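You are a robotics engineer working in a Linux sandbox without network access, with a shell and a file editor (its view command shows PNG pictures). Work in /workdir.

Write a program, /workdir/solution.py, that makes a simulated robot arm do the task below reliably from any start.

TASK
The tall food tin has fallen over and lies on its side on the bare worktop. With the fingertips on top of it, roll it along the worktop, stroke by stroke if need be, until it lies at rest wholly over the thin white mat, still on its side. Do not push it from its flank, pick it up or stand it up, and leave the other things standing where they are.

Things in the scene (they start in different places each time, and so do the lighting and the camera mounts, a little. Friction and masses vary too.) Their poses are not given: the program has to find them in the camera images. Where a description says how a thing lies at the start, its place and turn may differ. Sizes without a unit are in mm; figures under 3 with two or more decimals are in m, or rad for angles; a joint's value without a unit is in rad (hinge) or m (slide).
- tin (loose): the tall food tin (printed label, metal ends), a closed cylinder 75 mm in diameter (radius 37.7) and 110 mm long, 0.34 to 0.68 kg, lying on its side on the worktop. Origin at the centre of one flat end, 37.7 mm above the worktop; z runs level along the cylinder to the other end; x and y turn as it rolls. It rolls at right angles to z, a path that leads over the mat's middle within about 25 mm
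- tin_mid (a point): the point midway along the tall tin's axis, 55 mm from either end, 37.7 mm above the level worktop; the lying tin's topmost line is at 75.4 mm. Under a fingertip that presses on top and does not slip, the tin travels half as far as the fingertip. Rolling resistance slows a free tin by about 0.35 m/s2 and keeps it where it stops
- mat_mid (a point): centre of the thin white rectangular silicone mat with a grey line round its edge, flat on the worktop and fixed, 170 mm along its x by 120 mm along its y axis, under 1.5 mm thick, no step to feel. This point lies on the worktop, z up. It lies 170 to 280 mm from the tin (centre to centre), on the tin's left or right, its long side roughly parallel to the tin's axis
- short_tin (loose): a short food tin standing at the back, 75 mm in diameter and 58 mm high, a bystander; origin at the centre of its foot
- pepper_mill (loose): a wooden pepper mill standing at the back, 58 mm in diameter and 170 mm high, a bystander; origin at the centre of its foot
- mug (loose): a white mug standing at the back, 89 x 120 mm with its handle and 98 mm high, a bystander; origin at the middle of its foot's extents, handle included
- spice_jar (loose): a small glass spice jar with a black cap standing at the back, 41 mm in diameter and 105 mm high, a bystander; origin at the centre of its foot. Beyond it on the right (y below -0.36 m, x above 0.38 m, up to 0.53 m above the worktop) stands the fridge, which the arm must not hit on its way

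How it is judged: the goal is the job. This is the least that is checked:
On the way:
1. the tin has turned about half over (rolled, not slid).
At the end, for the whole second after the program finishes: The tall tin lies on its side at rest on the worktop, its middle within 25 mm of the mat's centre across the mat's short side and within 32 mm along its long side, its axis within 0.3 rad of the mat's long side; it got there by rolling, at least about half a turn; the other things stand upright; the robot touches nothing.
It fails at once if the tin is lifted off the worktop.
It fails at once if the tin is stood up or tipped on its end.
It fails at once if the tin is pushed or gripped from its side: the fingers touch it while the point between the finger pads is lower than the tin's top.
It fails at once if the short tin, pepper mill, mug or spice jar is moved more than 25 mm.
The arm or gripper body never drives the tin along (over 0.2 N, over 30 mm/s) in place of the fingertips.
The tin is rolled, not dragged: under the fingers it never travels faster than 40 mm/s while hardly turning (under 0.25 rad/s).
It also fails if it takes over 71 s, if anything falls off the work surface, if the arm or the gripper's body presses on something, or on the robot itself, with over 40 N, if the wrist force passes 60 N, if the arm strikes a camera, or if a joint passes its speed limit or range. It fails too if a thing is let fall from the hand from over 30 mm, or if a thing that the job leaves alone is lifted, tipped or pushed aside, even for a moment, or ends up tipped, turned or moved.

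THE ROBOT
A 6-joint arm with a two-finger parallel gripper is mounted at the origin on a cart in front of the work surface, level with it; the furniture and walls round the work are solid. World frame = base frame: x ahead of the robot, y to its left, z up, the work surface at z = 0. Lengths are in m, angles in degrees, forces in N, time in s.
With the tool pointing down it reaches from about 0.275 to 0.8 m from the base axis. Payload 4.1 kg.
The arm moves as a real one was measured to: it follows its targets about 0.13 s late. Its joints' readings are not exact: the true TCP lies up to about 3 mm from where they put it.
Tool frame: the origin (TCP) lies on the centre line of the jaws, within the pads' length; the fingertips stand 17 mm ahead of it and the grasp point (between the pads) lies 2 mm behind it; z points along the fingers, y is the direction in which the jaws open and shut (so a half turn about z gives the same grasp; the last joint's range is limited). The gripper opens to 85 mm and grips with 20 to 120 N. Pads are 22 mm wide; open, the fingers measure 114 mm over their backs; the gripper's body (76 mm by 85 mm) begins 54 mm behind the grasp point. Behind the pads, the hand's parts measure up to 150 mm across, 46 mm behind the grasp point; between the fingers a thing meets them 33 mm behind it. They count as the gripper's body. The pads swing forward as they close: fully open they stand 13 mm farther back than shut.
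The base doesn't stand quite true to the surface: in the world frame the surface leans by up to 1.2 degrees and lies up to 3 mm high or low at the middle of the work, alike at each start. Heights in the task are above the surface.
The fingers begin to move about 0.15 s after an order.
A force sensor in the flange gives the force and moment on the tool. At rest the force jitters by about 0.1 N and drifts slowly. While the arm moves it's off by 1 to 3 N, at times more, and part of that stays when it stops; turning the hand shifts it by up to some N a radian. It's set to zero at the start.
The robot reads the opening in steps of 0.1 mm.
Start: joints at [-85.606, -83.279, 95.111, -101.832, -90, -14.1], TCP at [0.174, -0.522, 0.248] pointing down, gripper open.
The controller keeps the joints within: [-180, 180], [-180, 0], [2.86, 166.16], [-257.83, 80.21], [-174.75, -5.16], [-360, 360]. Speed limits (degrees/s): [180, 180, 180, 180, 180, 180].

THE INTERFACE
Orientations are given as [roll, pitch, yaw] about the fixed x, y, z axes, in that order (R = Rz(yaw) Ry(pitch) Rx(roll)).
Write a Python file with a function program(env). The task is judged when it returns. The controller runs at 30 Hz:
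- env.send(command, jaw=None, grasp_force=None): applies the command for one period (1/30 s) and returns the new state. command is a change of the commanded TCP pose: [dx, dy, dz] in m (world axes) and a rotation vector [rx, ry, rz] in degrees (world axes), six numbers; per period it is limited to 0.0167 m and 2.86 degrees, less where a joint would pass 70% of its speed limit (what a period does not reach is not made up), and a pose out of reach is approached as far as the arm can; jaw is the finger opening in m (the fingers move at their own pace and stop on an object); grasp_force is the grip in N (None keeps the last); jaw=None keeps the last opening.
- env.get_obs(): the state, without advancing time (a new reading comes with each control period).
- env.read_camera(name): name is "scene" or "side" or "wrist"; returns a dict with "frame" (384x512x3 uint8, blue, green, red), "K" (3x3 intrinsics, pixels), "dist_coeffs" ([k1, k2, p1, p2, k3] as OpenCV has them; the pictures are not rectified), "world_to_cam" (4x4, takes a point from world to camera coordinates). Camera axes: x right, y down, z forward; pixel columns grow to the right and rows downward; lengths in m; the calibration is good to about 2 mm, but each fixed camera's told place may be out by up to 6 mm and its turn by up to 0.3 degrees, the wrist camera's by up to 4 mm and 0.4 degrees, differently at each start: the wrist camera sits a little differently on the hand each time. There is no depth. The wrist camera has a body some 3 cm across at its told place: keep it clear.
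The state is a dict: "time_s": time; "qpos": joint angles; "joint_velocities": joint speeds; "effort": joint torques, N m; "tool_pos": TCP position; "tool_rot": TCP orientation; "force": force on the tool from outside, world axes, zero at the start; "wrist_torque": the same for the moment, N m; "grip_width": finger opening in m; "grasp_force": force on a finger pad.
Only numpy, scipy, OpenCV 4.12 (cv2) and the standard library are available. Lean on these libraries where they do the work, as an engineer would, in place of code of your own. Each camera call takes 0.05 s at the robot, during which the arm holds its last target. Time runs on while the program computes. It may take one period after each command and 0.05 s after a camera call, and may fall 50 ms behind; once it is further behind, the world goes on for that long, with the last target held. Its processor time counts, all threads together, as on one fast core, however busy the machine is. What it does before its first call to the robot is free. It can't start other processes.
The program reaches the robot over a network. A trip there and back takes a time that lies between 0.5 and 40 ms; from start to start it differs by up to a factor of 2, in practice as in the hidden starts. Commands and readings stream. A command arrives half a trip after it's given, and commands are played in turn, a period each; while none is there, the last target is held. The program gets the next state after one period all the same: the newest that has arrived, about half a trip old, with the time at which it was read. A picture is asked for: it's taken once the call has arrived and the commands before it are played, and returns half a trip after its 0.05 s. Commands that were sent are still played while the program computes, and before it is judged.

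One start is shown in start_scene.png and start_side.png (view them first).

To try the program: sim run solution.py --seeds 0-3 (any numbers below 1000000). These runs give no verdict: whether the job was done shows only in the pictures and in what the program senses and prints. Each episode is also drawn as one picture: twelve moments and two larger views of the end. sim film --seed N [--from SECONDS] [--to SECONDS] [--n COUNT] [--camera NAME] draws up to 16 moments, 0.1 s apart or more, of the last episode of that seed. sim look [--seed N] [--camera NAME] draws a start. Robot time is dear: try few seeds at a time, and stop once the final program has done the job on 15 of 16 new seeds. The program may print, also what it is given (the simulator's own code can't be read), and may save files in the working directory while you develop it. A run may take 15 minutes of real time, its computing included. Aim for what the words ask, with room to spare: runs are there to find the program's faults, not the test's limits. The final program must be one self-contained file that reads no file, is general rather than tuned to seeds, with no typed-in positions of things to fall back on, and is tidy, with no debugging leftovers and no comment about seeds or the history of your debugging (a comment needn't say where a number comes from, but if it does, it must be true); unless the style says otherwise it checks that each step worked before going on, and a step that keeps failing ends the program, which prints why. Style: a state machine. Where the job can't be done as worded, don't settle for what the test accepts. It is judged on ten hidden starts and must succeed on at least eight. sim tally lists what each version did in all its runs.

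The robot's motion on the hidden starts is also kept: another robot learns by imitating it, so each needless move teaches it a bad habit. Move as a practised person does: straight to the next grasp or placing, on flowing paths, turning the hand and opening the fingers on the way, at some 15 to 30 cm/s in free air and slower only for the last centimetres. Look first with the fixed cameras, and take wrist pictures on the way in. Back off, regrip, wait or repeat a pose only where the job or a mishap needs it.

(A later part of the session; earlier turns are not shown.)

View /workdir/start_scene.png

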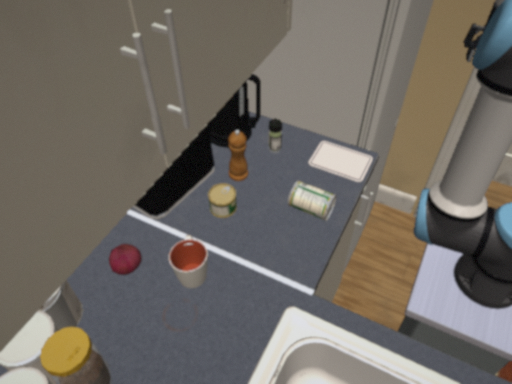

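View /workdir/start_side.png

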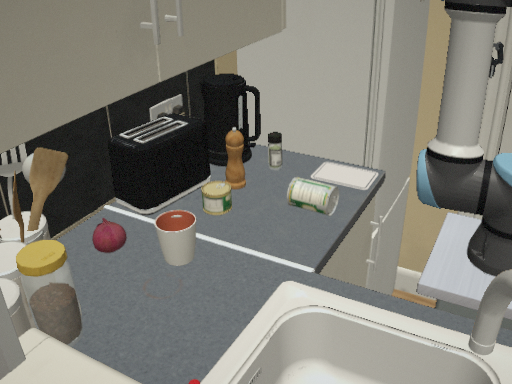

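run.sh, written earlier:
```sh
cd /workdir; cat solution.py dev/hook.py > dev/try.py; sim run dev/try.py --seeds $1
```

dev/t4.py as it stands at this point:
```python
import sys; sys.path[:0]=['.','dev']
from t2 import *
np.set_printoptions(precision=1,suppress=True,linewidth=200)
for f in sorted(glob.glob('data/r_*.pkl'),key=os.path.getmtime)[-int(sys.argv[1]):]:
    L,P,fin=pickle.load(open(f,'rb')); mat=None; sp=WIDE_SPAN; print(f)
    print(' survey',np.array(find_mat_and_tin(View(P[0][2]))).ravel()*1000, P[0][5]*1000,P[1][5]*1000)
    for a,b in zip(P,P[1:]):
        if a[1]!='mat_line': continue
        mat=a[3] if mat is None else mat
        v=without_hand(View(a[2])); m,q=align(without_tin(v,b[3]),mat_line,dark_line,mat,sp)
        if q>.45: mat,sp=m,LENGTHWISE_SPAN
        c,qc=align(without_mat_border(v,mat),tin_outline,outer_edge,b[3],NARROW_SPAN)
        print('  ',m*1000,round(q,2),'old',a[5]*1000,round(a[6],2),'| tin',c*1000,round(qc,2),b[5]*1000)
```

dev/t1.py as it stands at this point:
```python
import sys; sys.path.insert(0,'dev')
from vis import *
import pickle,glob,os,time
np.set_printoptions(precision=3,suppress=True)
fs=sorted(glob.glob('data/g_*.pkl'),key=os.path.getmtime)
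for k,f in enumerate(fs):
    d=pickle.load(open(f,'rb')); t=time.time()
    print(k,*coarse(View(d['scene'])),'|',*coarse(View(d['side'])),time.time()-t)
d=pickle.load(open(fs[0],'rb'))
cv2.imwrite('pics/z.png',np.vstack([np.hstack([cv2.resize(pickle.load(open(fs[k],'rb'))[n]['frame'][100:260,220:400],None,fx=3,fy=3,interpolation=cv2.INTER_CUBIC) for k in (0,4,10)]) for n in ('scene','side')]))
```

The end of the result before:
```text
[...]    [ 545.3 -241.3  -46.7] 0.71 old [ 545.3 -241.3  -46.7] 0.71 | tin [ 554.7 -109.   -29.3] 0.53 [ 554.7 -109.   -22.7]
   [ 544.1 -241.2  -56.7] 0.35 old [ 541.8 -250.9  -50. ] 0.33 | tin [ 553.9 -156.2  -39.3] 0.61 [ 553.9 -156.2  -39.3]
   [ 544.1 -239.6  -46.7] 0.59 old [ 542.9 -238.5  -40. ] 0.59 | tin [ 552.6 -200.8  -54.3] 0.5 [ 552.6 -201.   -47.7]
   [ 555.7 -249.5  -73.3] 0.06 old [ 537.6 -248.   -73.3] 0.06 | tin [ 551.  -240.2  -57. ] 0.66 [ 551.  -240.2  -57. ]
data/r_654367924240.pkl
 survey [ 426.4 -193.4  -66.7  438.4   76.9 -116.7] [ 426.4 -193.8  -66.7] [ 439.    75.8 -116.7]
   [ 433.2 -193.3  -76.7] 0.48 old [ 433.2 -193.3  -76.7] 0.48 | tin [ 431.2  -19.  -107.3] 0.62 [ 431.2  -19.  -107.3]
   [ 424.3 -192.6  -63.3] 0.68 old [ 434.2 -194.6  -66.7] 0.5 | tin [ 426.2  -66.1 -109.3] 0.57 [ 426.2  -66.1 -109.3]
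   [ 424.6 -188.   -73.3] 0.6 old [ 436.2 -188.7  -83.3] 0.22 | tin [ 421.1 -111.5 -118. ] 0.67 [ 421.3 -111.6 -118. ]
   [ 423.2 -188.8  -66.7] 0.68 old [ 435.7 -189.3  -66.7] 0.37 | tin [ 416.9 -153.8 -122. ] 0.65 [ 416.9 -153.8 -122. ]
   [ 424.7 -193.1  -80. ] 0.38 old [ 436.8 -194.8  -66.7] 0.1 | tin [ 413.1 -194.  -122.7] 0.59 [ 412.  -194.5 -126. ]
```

```bash
cd /workdir; bash dev/run.sh 100-107 | grep -v drawn; python3 dev/summ.py 8
```

View /workdir/pics/w.png

```text
seed 100: ran (16.32 s)
  peaks (forces smoothed over 0.04 s; joint_speed as a share of its limit): {'wrist_N': 20.36, 'joint_speed': 0.27}
  printed:
    done: the tin lies 14 mm along and -1 mm across from the mat's centre, turned 0.02 rad
    log 762993133181
seed 101: ran (17.77 s)
  peaks (forces smoothed over 0.04 s; joint_speed as a share of its limit): {'wrist_N': 20.89, 'joint_speed': 0.22}
  printed:
    done: the tin lies 3 mm along and 1 mm across from the mat's centre, turned 0.01 rad
    log 761141967613
seed 102: ran (16.13 s)
  peaks (forces smoothed over 0.04 s; joint_speed as a share of its limit): {'wrist_N': 21.21, 'joint_speed': 0.33}
  printed:
    done: the tin lies 7 mm along and -2 mm across from the mat's centre, turned -0.02 rad
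    log 757740521227
seed 103: ran (13.94 s)
  peaks (forces smoothed over 0.04 s; joint_speed as a share of its limit): {'wrist_N': 19.81, 'joint_speed': 0.24}
  printed:
    done: the tin lies -9 mm along and 1 mm across from the mat's centre, turned 0.01 rad
    log 754516231950
seed 104: ran (14.79 s)
  peaks (forces smoothed over 0.04 s; joint_speed as a share of its limit): {'wrist_N': 19.16, 'joint_speed': 0.3}
  printed:
    done: the tin lies 7 mm along and -1 mm across from the mat's centre, turned 0.01 rad
    log 802966004711
seed 105: ran (14.15 s)
  peaks (forces smoothed over 0.04 s; joint_speed as a share of its limit): {'wrist_N': 20.37, 'joint_speed': 0.36}
  printed:
    done: the tin lies 1 mm along and -1 mm across from the mat's centre, turned -0.01 rad
    log 807132418183
seed 106: ran (13.32 s)
  peaks (forces smoothed over 0.04 s; joint_speed as a share of its limit): {'wrist_N': 21.77, 'joint_speed': 0.26}
  printed:
    done: the tin lies -4 mm along and 2 mm across from the mat's centre, turned -0.01 rad
    log 808163447856
seed 107: ran (13.65 s)
  peaks (forces smoothed over 0.04 s; joint_speed as a share of its limit): {'wrist_N': 21.09, 'joint_speed': 0.27}
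  printed:
    done: the tin lies 8 mm along and -1 mm across from the mat's centre, turned 0.02 rad
    log 815379952800
8 run
754516231950 tin [540. -81.] -> [547. 106.] n 4 Fz 4..20 air 4 touch 0.8 0.3 0.3 0.3 score 0.58 surprise 2 -0 1 2 1 1 mat 104 104 105 105 105 bias -1.4 low -6.4 fridge 58
757740521227 tin [487.  83.] -> [ 481. -135.] n 5 Fz 5..21 air 3 touch 0.7 0.4 0.3 0.3 0.3 score 0.50 surprise 1 1 -0 -1 -1 -1 -2 mat -136 -137 -132 -133 bias -1.9 low -7.5 fridge 74
761141967613 tin [ 494. -156.] -> [487. 116.] n 6 Fz 4..21 air 5 touch 0.8 0.3 0.3 0.3 0.3 0.3 score 0.53 surprise -5 -0 2 1 1 1 1 1 mat 115 114 115 115 bias -0.5 low -6.5 fridge 61
762993133181 tin [554. -10.] -> [ 538. -243.] n 5 Fz 4..19 air 6 touch 0.8 0.4 0.3 0.3 0.3 score 0.50 surprise 5 0 -0 -0 -1 -1 -2 mat -243 -240 bias -1.8 low -6.7 fridge 21
802966004711 tin [559. 101.] -> [ 572. -108.] n 4 Fz 4..17 air 4 touch 0.7 0.4 0.3 0.3 score 0.46 surprise 0 0 -0 -1 -1 -1 mat -109 -107 bias -1.4 low -7.4 fridge 66
808163447856 tin [ 433. -217.] -> [434. -32.] n 4 Fz 6..21 air 5 touch 0.8 0.3 0.3 0.3 score 0.48 surprise 5 -0 1 1 1 1 mat -32 -32 -32 -34 -34 bias 0.1 low -6.1 fridge 39
807132418183 tin [454. 103.] -> [456. -88.] n 4 Fz 5..20 air 7 touch 0.5 0.4 0.3 0.3 score 0.51 surprise -3 -1 -2 -1 -1 -1 mat -91 -87 bias 2.9 low -6.8 fridge 79
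815379952800 tin [506. -69.] -> [ 517. -242.] n 4 Fz 5..21 air 6 touch 0.8 0.3 0.3 0.3 score 0.54 surprise -1 0 -1 -1 -1 -2 mat -244 -243 -241 bias -0.5 low -5.7 fridge 21
```

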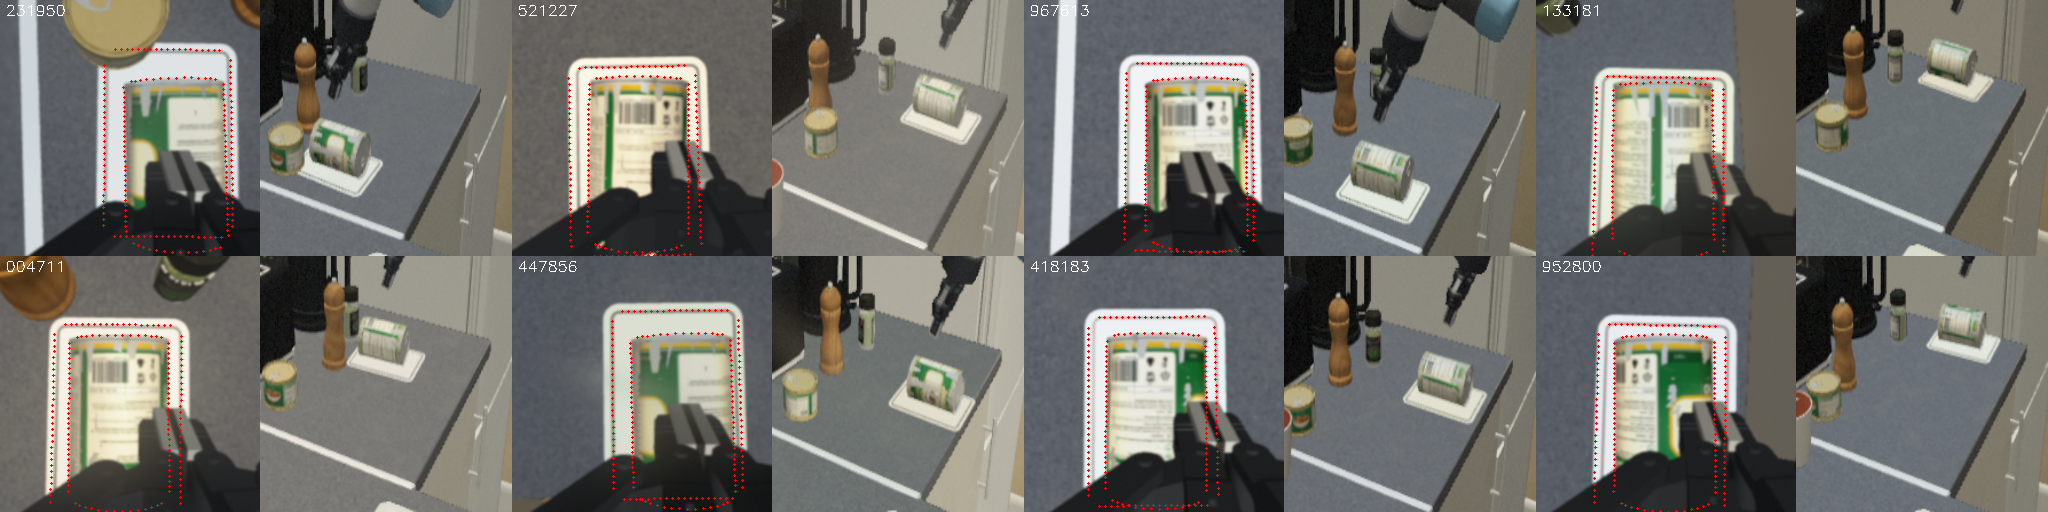

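```bash
cd /workdir; sed -n 1,420p solution.py; python3 -m pyflakes solution.py; awk 'length>120' solution.py
cat > dev/diff.py <<'E'
import pickle,glob,os,cv2,numpy as np,sys
ims=[]
for f in sorted(glob.glob('data/r_*.pkl'),key=os.path.getmtime)[-8:]:
    L,P,fin=pickle.load(open(f,'rb'))
    a,b=[cv2.cvtColor(x['frame'],cv2.COLOR_BGR2GRAY)[90:300,120:400] for x in (P[0][2],fin['scene'])]
    ims.append(cv2.resize(np.dstack([b,b,a]),None,fx=1.75,fy=1.75))
cv2.imwrite('pics/z.png',np.vstack([np.hstack(ims[:4]),np.hstack(ims[4:])]))
E
python3 dev/diff.py
```

View /workdir/pics/z.png

```text
"""Roll the fallen tin onto the mat with the shut fingertips, stroke by stroke.

The fingertips land a little behind the tin's top, ride over it while it rolls under them, lift
off a little ahead of the top and swing back for the next stroke. The contact is stiff, so each
stroke follows the curve that rolling prescribes, and a Kalman filter keeps that curve true with
the felt force and the wrist pictures.

States: SURVEY -> APPROACH -> AIM -> TOUCH -> ROLL -> (SWING_BACK -> AIM ...) -> WITHDRAW -> CHECK
Lengths are in m, angles in rad, forces in N. A flat pose is (x, y, heading of the long axis).
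"""
import copy
from collections import deque
from enum import Enum, auto

import cv2
import numpy as np
from scipy.interpolate import BPoly, PchipInterpolator
from scipy.ndimage import maximum_filter1d, minimum_filter1d, uniform_filter1d
from scipy.spatial.transform import Rotation, Slerp

cv2.setNumThreads(1)

PERIOD = 1 / 30
UP = np.array([0.0, 0.0, 1.0])

TIN_RADIUS, TIN_LENGTH = 0.0377, 0.110
LABEL_RADIUS = 0.0363                   # the label lies a little inside the rims
MAT_LENGTH, MAT_WIDTH = 0.170, 0.120
MAT_LINE_INSET = 0.006                  # from the mat's edge to its grey line
FRIDGE_CORNER = np.array([0.38, -0.36])

# The hand leans towards the base, which keeps the forearm off the fridge. The "tip" is the middle
# of the shut fingertips' lowest edge; that edge runs in the rolling direction.
LEAN = np.radians(20)
TIP_IN_TOOL = np.array([-0.007, 0.0, 0.0165])
TIP_HALF_WIDTH = 0.0048
MAX_CONTACT_ANGLE = np.radians(33)      # how far from the tin's top a stroke begins and ends

TOUCH_FORCE = 4.0                       # the tip bears on the tin
BUMP_FORCE = 18.0                       # the hand has met something in what should be free air
STROKE_FORCE_LIMIT = 35.0
TOUCH_SPEED = 0.015
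PRESS_DEPTH = 0.00125                   # the tip is commanded this far into the tin: some 10 N
CONTACT_STIFFNESS = 30e3                # N/m of measured tip height
AXIAL_GIVE = 1e-5                       # m per N and period: the tip yields along the tin's axis
TOUCH_DEVIATION, SIGHT_DEVIATION = 0.0004, 0.0008

# Search ranges of the wrist camera's fits: along, across, turn.
WIDE_SPAN = (0.025, 0.035, 0.12)
NARROW_SPAN = (0.004, 0.009, 0.04)
LENGTHWISE_SPAN = (0.018, 0.009, 0.04)  # for the mat, of which a first sight may show only a long side
MIN_TIN_SCORE, MIN_MAT_SCORE = 0.33, 0.45
MAT_IN_SIGHT = 0.2                      # from the tin; farther off, the wrist camera misses it

GOAL_TOLERANCE = 0.012
MAX_MISHAPS = 5
TIME_LIMIT = 62.0


class Failure(Exception):
    """The job cannot go on; the message says why."""


def axis_of(heading):
    return np.array([np.cos(heading), np.sin(heading), 0.0])


def left_of(heading):
    return np.array([-np.sin(heading), np.cos(heading), 0.0])


def centre_of(pose):
    return np.array([pose[0], pose[1], 0.0])


# ---------------------------------------------------------------------------------------- vision

class View:
    """One picture with its calibration."""

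    def __init__(self, shot):
        self.image = cv2.GaussianBlur(shot["frame"].astype(np.float32), (0, 0), 0.7)
        self.K = np.asarray(shot["K"], float)
        self.distortion = np.asarray(shot["dist_coeffs"], float)
        world_to_cam = np.asarray(shot["world_to_cam"], float)
        self.rvec = cv2.Rodrigues(world_to_cam[:3, :3])[0]
        self.tvec = world_to_cam[:3, 3].copy()
        self.eye = np.linalg.inv(world_to_cam)[:3, 3]

    def project(self, points):
        pixels = cv2.projectPoints(points.reshape(-1, 3), self.rvec, self.tvec, self.K, self.distortion)[0]
        return pixels.reshape(*points.shape[:-1], 2)

    def sample(self, pixels):
        """Colours at a grid of pixels; black outside the picture."""
        return cv2.remap(self.image, pixels.astype(np.float32), None, cv2.INTER_LINEAR)

    def blacked_out(self, *polygons):
        """A copy in which world polygons are painted black, so that no edge is sought there."""
        view = copy.copy(self)
        view.image = self.image.copy()
        cv2.fillPoly(view.image, [self.project(p).round().astype(np.int32) for p in polygons], (0, 0, 0))
        return view


def mat_outline(pose, eye, inset=0.0):
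    """Points on the mat's edges, or `inset` inside them, and their outward normals."""
    along, across = axis_of(pose[2]), left_of(pose[2])
    points, normals = [], []
    for normal, half, run, length in ((across, MAT_WIDTH / 2, along, MAT_LENGTH),
                                      (along, MAT_LENGTH / 2, across, MAT_WIDTH)):
        steps = np.arange(0.015, length - 0.014, 0.005) - length / 2
        for side in (-1, 1):
            points.append(centre_of(pose) + side * (half - inset) * normal + np.outer(steps, run))
            normals.append(np.tile(side * normal, (len(steps), 1)))
    return np.vstack(points), np.vstack(normals)


def mat_line(pose, eye):
    return mat_outline(pose, eye, MAT_LINE_INSET)


def tin_outline(pose, eye):
    """Points on the lying tin's silhouette as seen from eye, and its outward normals."""
    along = axis_of(pose[2])
    middle = centre_of(pose) + TIN_RADIUS * UP
    eye_along = (eye - middle) @ along
    to_eye = eye - middle - eye_along * along
    grazing = np.arccos(TIN_RADIUS / np.linalg.norm(to_eye))
    to_eye /= np.linalg.norm(to_eye)

    def radial(angles):
        return np.outer(np.cos(angles), to_eye) + np.outer(np.sin(angles), np.cross(along, to_eye))

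    points, normals = [], []
    steps = np.linspace(-0.48, 0.48, 30) * TIN_LENGTH
    for side in (-1, 1):
        flank = radial(np.full(len(steps), side * grazing))
        points.append(middle + np.outer(steps, along) + LABEL_RADIUS * flank)
        normals.append(flank)
        rim = radial(np.linspace(-0.9, 0.9, 14))
        if side * eye_along > TIN_LENGTH / 2:       # this end's face shows: its far rim bounds it
            rim = -rim
        points.append(middle + side * TIN_LENGTH / 2 * along + LABEL_RADIUS * rim)
        normals.append(np.tile(side * along, (len(rim), 1)))
    return np.vstack(points), np.vstack(normals)


def rectangle(pose, length, width, height=0.0):
    signs = np.array([[1, 1], [1, -1], [-1, -1], [-1, 1]]) / 2
    return centre_of(pose) + height * UP + signs @ [length * axis_of(pose[2]), width * left_of(pose[2])]


def without_tin(view, tin):
    """The picture with the tin blacked out, to find the mat in."""
    return view.blacked_out(rectangle(tin, TIN_LENGTH + 0.02, 2 * TIN_RADIUS + 0.008, 1.2 * TIN_RADIUS))


def without_mat_border(view, mat):
    """The picture with the mat's edge and grey line blacked out, to find the tin in."""
    return view.blacked_out(rectangle(mat, MAT_LENGTH, MAT_WIDTH), rectangle(mat, MAT_LENGTH - 0.014, MAT_WIDTH - 0.014))


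def without_hand(view):
    """The wrist picture with the dark hand, which fills its lower part, blacked out."""
    row = int(0.6 * len(view.image))
    view = copy.copy(view)
    view.image = view.image.copy()
    lower = view.image[row:]
    lower[lower.max(axis=2) < 0.55 * np.percentile(view.image[:row:4, ::4].max(axis=2), 30)] = 0
    return view


def outer_edge(profiles):
    """Cue for colour profiles running outwards in half pixels: a step with calm ground beyond it."""
    contrast = np.linalg.norm(np.roll(profiles, -2, axis=1) - np.roll(profiles, 2, axis=1), axis=2)
    strength = contrast / (contrast + 20)
    return strength - 0.7 * np.roll(uniform_filter1d(strength, 7, axis=1), -9, axis=1)


def dark_line(profiles):
    """Cue for such profiles: a dark line with a white margin outside it and a white field inside."""
    grey = profiles.mean(axis=2)
    field = np.roll(minimum_filter1d(grey, 17, axis=1), 15, axis=1)
    depth = np.maximum(np.minimum(field, np.roll(grey, -7, axis=1)) - grey, 0)
    return depth / (depth + 25)


def edge_tangents(points):
    """Unit directions from each outline point to the nearer of its neighbours in the list."""
    ahead, behind = np.roll(points, -1, axis=0) - points, np.roll(points, 1, axis=0) - points
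    nearer = np.linalg.norm(ahead, axis=1) < np.linalg.norm(behind, axis=1)
    tangents = np.where(nearer[:, None], ahead, behind)
    return tangents / np.linalg.norm(tangents, axis=1, keepdims=True)


def align_once(view, outline, cue, pose, span, counts):
    """Try a grid of changes (along, across, turn, swell) of an outline; return the best pose and score."""
    points, normals = outline(pose, view.eye)
    pixels = view.project(points)

    def image_motion(motion):
        return (view.project(points + 1e-4 * motion) - pixels) / 1e-4

    outward = image_motion(edge_tangents(points))[:, ::-1] * [1, -1]
    outward /= np.linalg.norm(outward, axis=1, keepdims=True)
    outward *= np.sign(np.sum(outward * image_motion(normals), axis=1, keepdims=True))
    motions = (axis_of(pose[2]), left_of(pose[2]), np.cross(UP, points - centre_of(pose)), normals)
    jacobian = np.array([np.sum(outward * image_motion(motion), axis=1) for motion in motions])

    reach = int(2 * np.max(span @ np.abs(jacobian))) + 26
    offsets = np.arange(-reach, reach + 1) / 2
    profiles = view.sample(pixels[:, None] + offsets[:, None] * outward[:, None])
    hidden = maximum_filter1d(profiles.max(axis=2) < 1, 17, axis=1)
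    strength = np.where(hidden, 0, cue(profiles))

    grid = np.meshgrid(*[np.linspace(-s, s, n) for s, n in zip(span, counts)])
    changes = np.stack(grid, axis=-1).reshape(-1, 4)
    cells = (changes.astype(np.float32) @ (2 * jacobian).astype(np.float32) + (reach + 0.5)).astype(np.int32)
    cells += len(offsets) * np.arange(len(points), dtype=np.int32)
    scores = strength.take(cells).sum(axis=1)
    best = np.argmax(scores - 0.4 * np.sum((changes / span) ** 2, axis=1))     # in doubt, change little
    seen = max(np.sum(~hidden.take(cells[best])), len(points) / 3)
    along, across, turn, _ = changes[best]
    return pose + along * axis_of(pose[2]) + across * left_of(pose[2]) + turn * UP, scores[best] / seen


def align(view, outline, cue, pose, span):
    """Fit an outline to the picture within +-span (along, across, turn) of a pose."""
    span, counts, swell = np.array(span), np.array([13, 31, 7]), 0.0015
    pose, _ = align_once(view, outline, cue, pose, np.r_[span, swell], (*counts, 3))
    return align_once(view, outline, cue, pose, np.r_[2.5 * span / (counts - 1), swell], (7, 11, 11, 9))


def find_mat_and_tin(view):
    """Find the mat and the tin in a fixed camera's picture; return their poses, or None."""
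    cell, rim = 0.005, 0.012
    x, y = np.meshgrid(np.arange(0.28, 0.76, cell), np.arange(-0.40, 0.32, cell), indexing="ij")

    def plan(height):
        return view.sample(view.project(np.dstack([x, y, np.full_like(x, height)])))

    def patch_score(mask, length, width):
        def total(a, b):
            return cv2.boxFilter(mask, -1, (int(b / cell) | 1, int(a / cell) | 1)) * a * b
        inner, outer = total(length, width), total(length + 2 * rim, width + 2 * rim)
        return inner / (length * width) - (outer - inner) / (2 * rim * (length + width + 2 * rim))

    ground = plan(0.0)
    worktop = np.median(ground[(abs(x - x.mean()) < 0.14) & (abs(y - y.mean()) < 0.25)], axis=0)
    white = np.clip((ground.mean(axis=2) / worktop.mean() - 1.3) / 0.3, 0, 1)
    score = patch_score(white, MAT_LENGTH, MAT_WIDTH)
    best = np.argmax(score)
    if score.flat[best] < 0.45:
        return None
    mat, _ = align(view, mat_outline, outer_edge, np.array([x.flat[best], y.flat[best], 0.0]), (0.02, 0.025, 0.2))

    not_worktop = np.clip((np.linalg.norm(plan(TIN_RADIUS) - worktop, axis=2) - 15) / 25, 0, 1)
    score = patch_score(not_worktop, TIN_LENGTH + 0.01, 2 * TIN_RADIUS + 0.02)
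    distance = np.hypot(x - mat[0], y - mat[1])
    score[(distance < 0.15) | (distance > 0.30) | (abs(x - mat[0]) > 0.08)] = 0
    best = np.argmax(score)
    if score.flat[best] < 0.3:
        return None
    tin, _ = align(view, tin_outline, outer_edge, np.array([x.flat[best], y.flat[best], mat[2]]), (0.025, 0.025, 0.15))
    return mat, tin


# --------------------------------------------------------------------------------------- rolling

# Rolling without slip, tabulated against the tip's lead over the tin's top: how far the tin has
# rolled since the lead was zero, and how far below the top the tip then bears.
LEADS = np.linspace(-0.04, 0.04, 321)
FLAT_LEADS = np.clip(LEADS, -TIP_HALF_WIDTH, TIP_HALF_WIDTH)
CONTACT_ANGLES = np.arcsin((LEADS - FLAT_LEADS) / TIN_RADIUS)
ROLLED = FLAT_LEADS + TIN_RADIUS * CONTACT_ANGLES
DROPS = TIN_RADIUS * (1 - np.cos(CONTACT_ANGLES))
MAX_HALF_STROKE = TIP_HALF_WIDTH + TIN_RADIUS * MAX_CONTACT_ANGLE


def rolled_for(lead):
    return np.interp(lead, LEADS, ROLLED)


def lead_for(rolled):
    return np.interp(rolled, ROLLED, LEADS)


class Track:
    """The line the tin rolls on, with a Kalman filter for the tin on it.

    A station is a distance along the line, towards the mat. The filter's state is the tin's
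    station (during a stroke: at its start), the height of its top at station 0, the worktop's
    slope, and how much the wrist camera overstates stations.
    """

    def __init__(self, tin, mat):
        self.origin, self.heading = centre_of(tin), tin[2]
        self.sense = np.sign((centre_of(mat) - self.origin) @ left_of(tin[2]))
        self.state = np.array([0.0, 2 * TIN_RADIUS, 0.0, 0.0])
        self.covariance = np.diag([0.02, 0.004, 0.012, 0.0025]) ** 2

    @property
    def axis(self):
        return axis_of(self.heading)

    @property
    def ahead(self):
        return self.sense * left_of(self.heading)

    @property
    def tin_station(self):
        return self.state[0]

    @property
    def top(self):
        return self.state[1] + self.state[2] * self.state[0]

    @property
    def height_deviation(self):
        return np.sqrt(self.covariance[1, 1])

    def station(self, point):
        return (point - self.origin) @ self.ahead

    def point(self, station, height):
        return self.origin + station * self.ahead + height * UP

    def expected_tin(self):
        """The pose at which the wrist camera should see the tin."""
        return self.point(self.state[0] + self.state[3], 0.0) + self.heading * UP

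    def distance_to(self, pose):
        """How far the tin has to roll to a pose seen by the wrist camera."""
        return self.station(centre_of(pose)) - self.state[3] - self.state[0]

    def ride(self, landing, station, state=None):
        """The tin's station and the tip's height, for a tip that landed at `landing` and rolled on."""
        start, top, slope, _ = self.state if state is None else state
        centred = start - rolled_for(landing - start)
        lead = np.interp(station - centred, LEADS + ROLLED, LEADS)
        return station - lead, top + slope * (station - lead) - np.interp(lead, LEADS, DROPS)

    def _ride_gradient(self, landing, station):
        """The derivatives of ride() by the state, which runs along the last axis."""
        return np.stack([np.subtract(self.ride(landing, station, self.state + step),
                                     self.ride(landing, station, self.state - step)) / 1e-3
                         for step in 5e-4 * np.eye(4)], axis=-1)

    def feel(self, landing, prior, touches):
        """Refit the state to all (station, height) touches of a stroke and the (state, covariance) before it."""
        stations, heights = np.transpose(touches)
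        information = np.linalg.inv(prior[1])
        for _ in range(2):
            gradient = self._ride_gradient(landing, stations)[1] / TOUCH_DEVIATION
            surprise = (heights - self.ride(landing, stations)[1]) / TOUCH_DEVIATION
            self.covariance = np.linalg.inv(information + gradient.T @ gradient)
            self.state = self.state + self.covariance @ (gradient.T @ surprise + information @ (prior[0] - self.state))

    def release(self, landing, station):
        """End a stroke: the tin stays about where the tip has rolled it."""
        transition = np.eye(4)
        transition[0] = self._ride_gradient(landing, station)[0]
        self.state[0] = self.ride(landing, station)[0]
        self.covariance = transition @ self.covariance @ transition.T + np.diag([0.002, 3e-4, 0.002, 3e-4]) ** 2

    def see(self, tin, weight):
        """Take in the tin's pose in a wrist picture; weight is its share in the line's course."""
        station = self.station(centre_of(tin))
        surprise = station - self.state[0] - self.state[3]
        if abs(surprise) > 0.004:
            self.covariance[0, 0] += surprise ** 2
        spread = self.covariance[0] + self.covariance[3]
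        gain = spread / (spread[0] + spread[3] + SIGHT_DEVIATION ** 2)
        self.state = self.state + gain * surprise
        self.covariance = self.covariance - np.outer(gain, spread)
        on_line = self.point(station, 0.0)
        on_line += weight * (centre_of(tin) - on_line)
        self.heading += weight * (tin[2] - self.heading)
        self.origin = on_line - station * self.ahead


# ---------------------------------------------------------------------------------------- motion

CRUISE = PchipInterpolator([0, 0.22, 0.6, 1], [0, 1, 1, 0]).antiderivative()


def ease(phase):
    """Minimum-jerk progress for a phase from 0 to 1."""
    phase = min(max(phase, 0.0), 1.0)
    return phase ** 3 * (10 - 15 * phase + 6 * phase ** 2)


def cruise(phase):
    """Progress with a smooth start, a steady middle and a long, smooth stop."""
    return float(CRUISE(phase) / CRUISE(1.0))


def phases(duration):
    return np.linspace(0, 1, max(round(duration / PERIOD), 2) + 1)[1:]


def bezier(controls):
    """A Bezier curve as a function of the share of its length, and that length."""
    curve = BPoly(np.array(controls)[:, None], [0, 1])
    knots = np.linspace(0, 1, 200)
    lengths = np.r_[0, np.cumsum(np.linalg.norm(np.diff(curve(knots), axis=0), axis=1))]
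    return (lambda share: curve(np.interp(share * lengths[-1], lengths, knots))), lengths[-1]


class Arm:
    """Commands the tip's pose, with the fingers shut, and reports what the arm senses."""

    def __init__(self, env):
        self.env = env
        self.obs = env.get_obs()
        self.rotation = Rotation.from_euler("xyz", self.obs["tool_rot"], degrees=True)
        self.target = self.tip
        self.force_zero = np.zeros(3)
        self.recent_forces = deque([self.force_zero], maxlen=8)
    return view.blacked_out(rectangle(mat, MAT_LENGTH, MAT_WIDTH), rectangle(mat, MAT_LENGTH - 0.014, MAT_WIDTH - 0.014))
```

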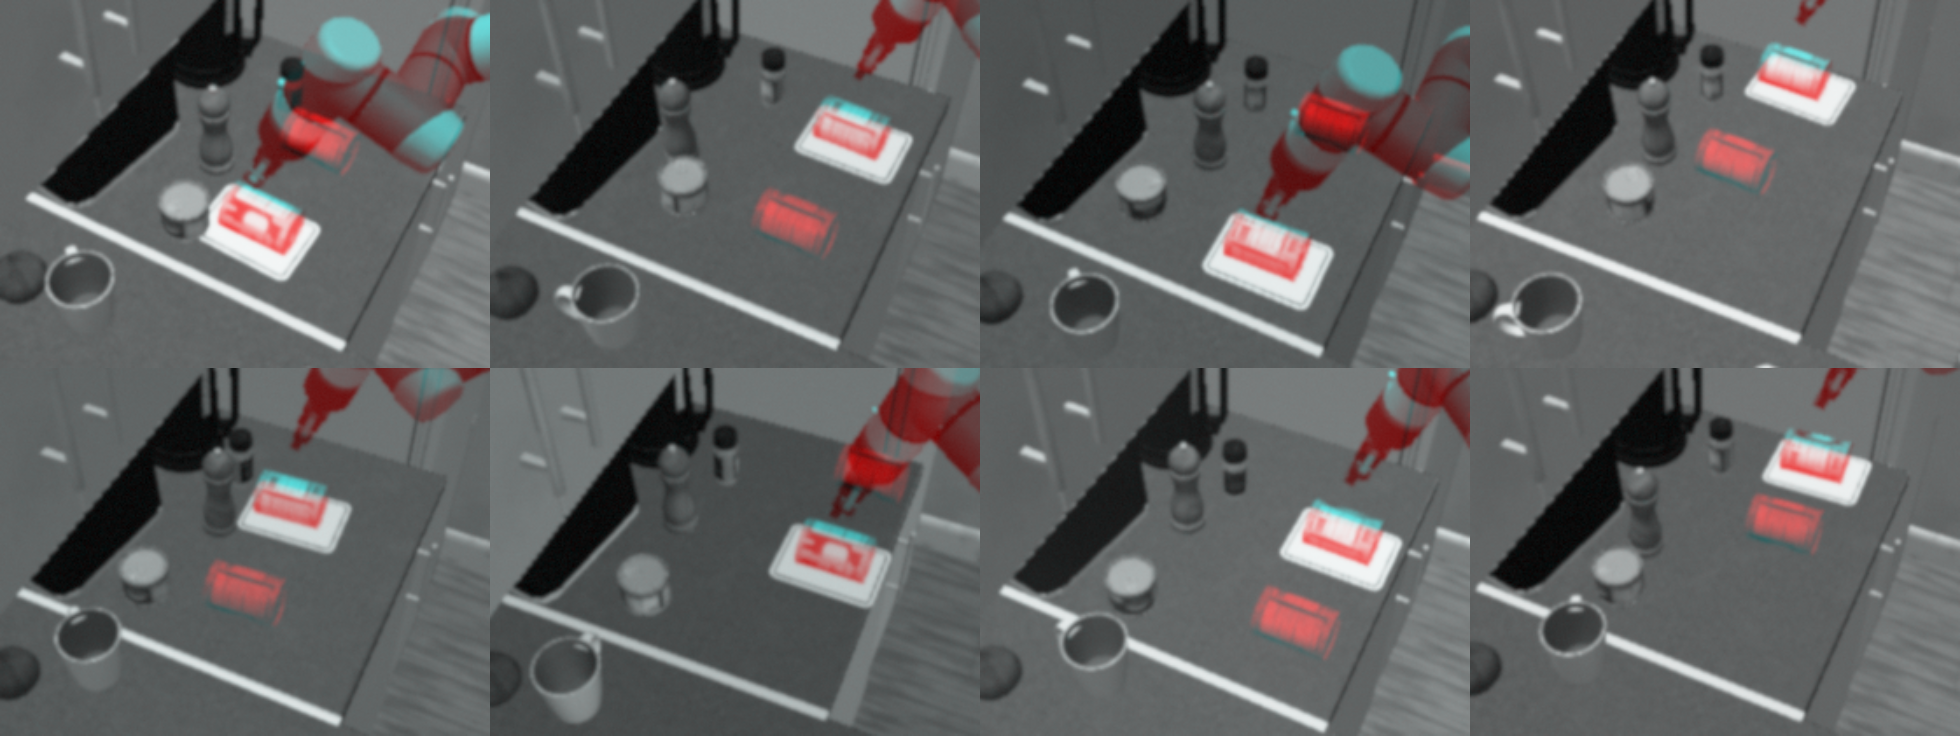

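```bash
cd /workdir; python3 - <<'E'
exec(open('dev/ed.py').read())
rep("rectangle(mat, MAT_LENGTH, MAT_WIDTH), rectangle(","rectangle(mat, MAT_LENGTH, MAT_WIDTH),\n                            rectangle(")
save()
E
sim run solution.py --seeds 108-115 | tee dev/last.txt | grep -v printed; python3 - <<'E'
import re,cv2,numpy as np
ims=[cv2.imread(p) for p in re.findall(r'picture: (\S+)',open('/workdir/dev/last.txt').read())]
ims=[cv2.resize(i[675:],None,fx=.8,fy=.8,interpolation=cv2.INTER_AREA) for i in ims]
cv2.imwrite('/workdir/pics/z.png',np.vstack([np.hstack(ims[i:i+2]) for i in range(0,8,2)]))
E
sim tally
```

View /workdir/pics/z.png

```text
seed 108: ran (13.54 s)
  peaks (forces smoothed over 0.04 s; joint_speed as a share of its limit): {'wrist_N': 21.21, 'joint_speed': 0.27}
    done: the tin lies 3 mm along and -1 mm across from the mat's centre, turned 0.02 rad
seed 109: ran (13.56 s)
  peaks (forces smoothed over 0.04 s; joint_speed as a share of its limit): {'wrist_N': 27.86, 'joint_speed': 0.29}
    done: the tin lies -2 mm along and 1 mm across from the mat's centre, turned 0.02 rad
seed 110: ran (15.01 s)
  peaks (forces smoothed over 0.04 s; joint_speed as a share of its limit): {'wrist_N': 23.05, 'joint_speed': 0.24}
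    mishap: the wrist camera does not show the tin
    mishap: the wrist camera does not show the tin
    mishap: the wrist camera does not show the tin
    mishap: the wrist camera does not show the tin
    mishap: the wrist camera does not show the tin
    stopped: too many mishaps, the last: the wrist camera does not show the tin
seed 111: ran (13.96 s)
  peaks (forces smoothed over 0.04 s; joint_speed as a share of its limit): {'wrist_N': 19.53, 'joint_speed': 0.35}
    done: the tin lies 11 mm along and -1 mm across from the mat's centre, turned 0.02 rad
seed 112: ran (15.97 s)
  peaks (forces smoothed over 0.04 s; joint_speed as a share of its limit): {'wrist_N': 18.31, 'joint_speed': 0.34}
    done: the tin lies -8 mm along and -1 mm across from the mat's centre, turned -0.03 rad
seed 113: ran (18.51 s)
  peaks (forces smoothed over 0.04 s; joint_speed as a share of its limit): {'wrist_N': 17.33, 'joint_speed': 0.32}
    done: the tin lies -6 mm along and -1 mm across from the mat's centre, turned -0.04 rad
seed 114: ran (15.99 s)
  peaks (forces smoothed over 0.04 s; joint_speed as a share of its limit): {'wrist_N': 18.2, 'joint_speed': 0.24}
    done: the tin lies -2 mm along and 3 mm across from the mat's centre, turned -0.00 rad
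seed 115: ran (13.32 s)
  peaks (forces smoothed over 0.04 s; joint_speed as a share of its limit): {'wrist_N': 19.05, 'joint_speed': 0.25}
    done: the tin lies 9 mm along and 3 mm across from the mat's centre, turned 0.02 rad
seed 108 drawn, picture: /workdir/pics/film_39_108.png
seed 109 drawn, picture: /workdir/pics/film_39_109.png
seed 110 drawn, picture: /workdir/pics/film_39_110.png
seed 111 drawn, picture: /workdir/pics/film_39_111.png
seed 112 drawn, picture: /workdir/pics/film_39_112.png
seed 113 drawn, picture: /workdir/pics/film_39_113.png
seed 114 drawn, picture: /workdir/pics/film_39_114.png
seed 115 drawn, picture: /workdir/pics/film_39_115.png
8 run
version 1, dev/grab.py: 12 runs, on seeds 0-11; peak wrist force 0 N, highest fall 0 mm, largest shift of a thing to be left alone 0 mm
version 2, dev/e1.py: 1 runs, on seeds 2; peak wrist force 19 N, highest fall 0 mm, largest shift of a thing to be left alone 0 mm
version 3, dev/try.py: 1 runs, on seeds 2; peak wrist force 6 N, highest fall 0 mm, largest shift of a thing to be left alone 0 mm
version 4, dev/e2.py: 1 runs, on seeds 2; peak wrist force 15 N, highest fall 0 mm, largest shift of a thing to be left alone 0 mm
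version 5, dev/try.py: 1 runs, on seeds 2; peak wrist force 24 N, highest fall 0 mm, largest shift of a thing to be left alone 0 mm
version 6, dev/try.py: 3 runs, on seeds 0-2; peak wrist force 24 N, highest fall 0 mm, largest shift of a thing to be left alone 0 mm
version 7, dev/try.py: 4 runs, on seeds 4,6,10-11; peak wrist force 26 N, highest fall 0 mm, largest shift of a thing to be left alone 0 mm
version 8, dev/try.py: 8 runs, on seeds 100-107; peak wrist force 22 N, highest fall 0 mm, largest shift of a thing to be left alone 0 mm
version 9, solution.py as it stands: 8 runs, on seeds 108-115; peak wrist force 28 N, highest fall 0 mm, largest shift of a thing to be left alone 0 mm
```

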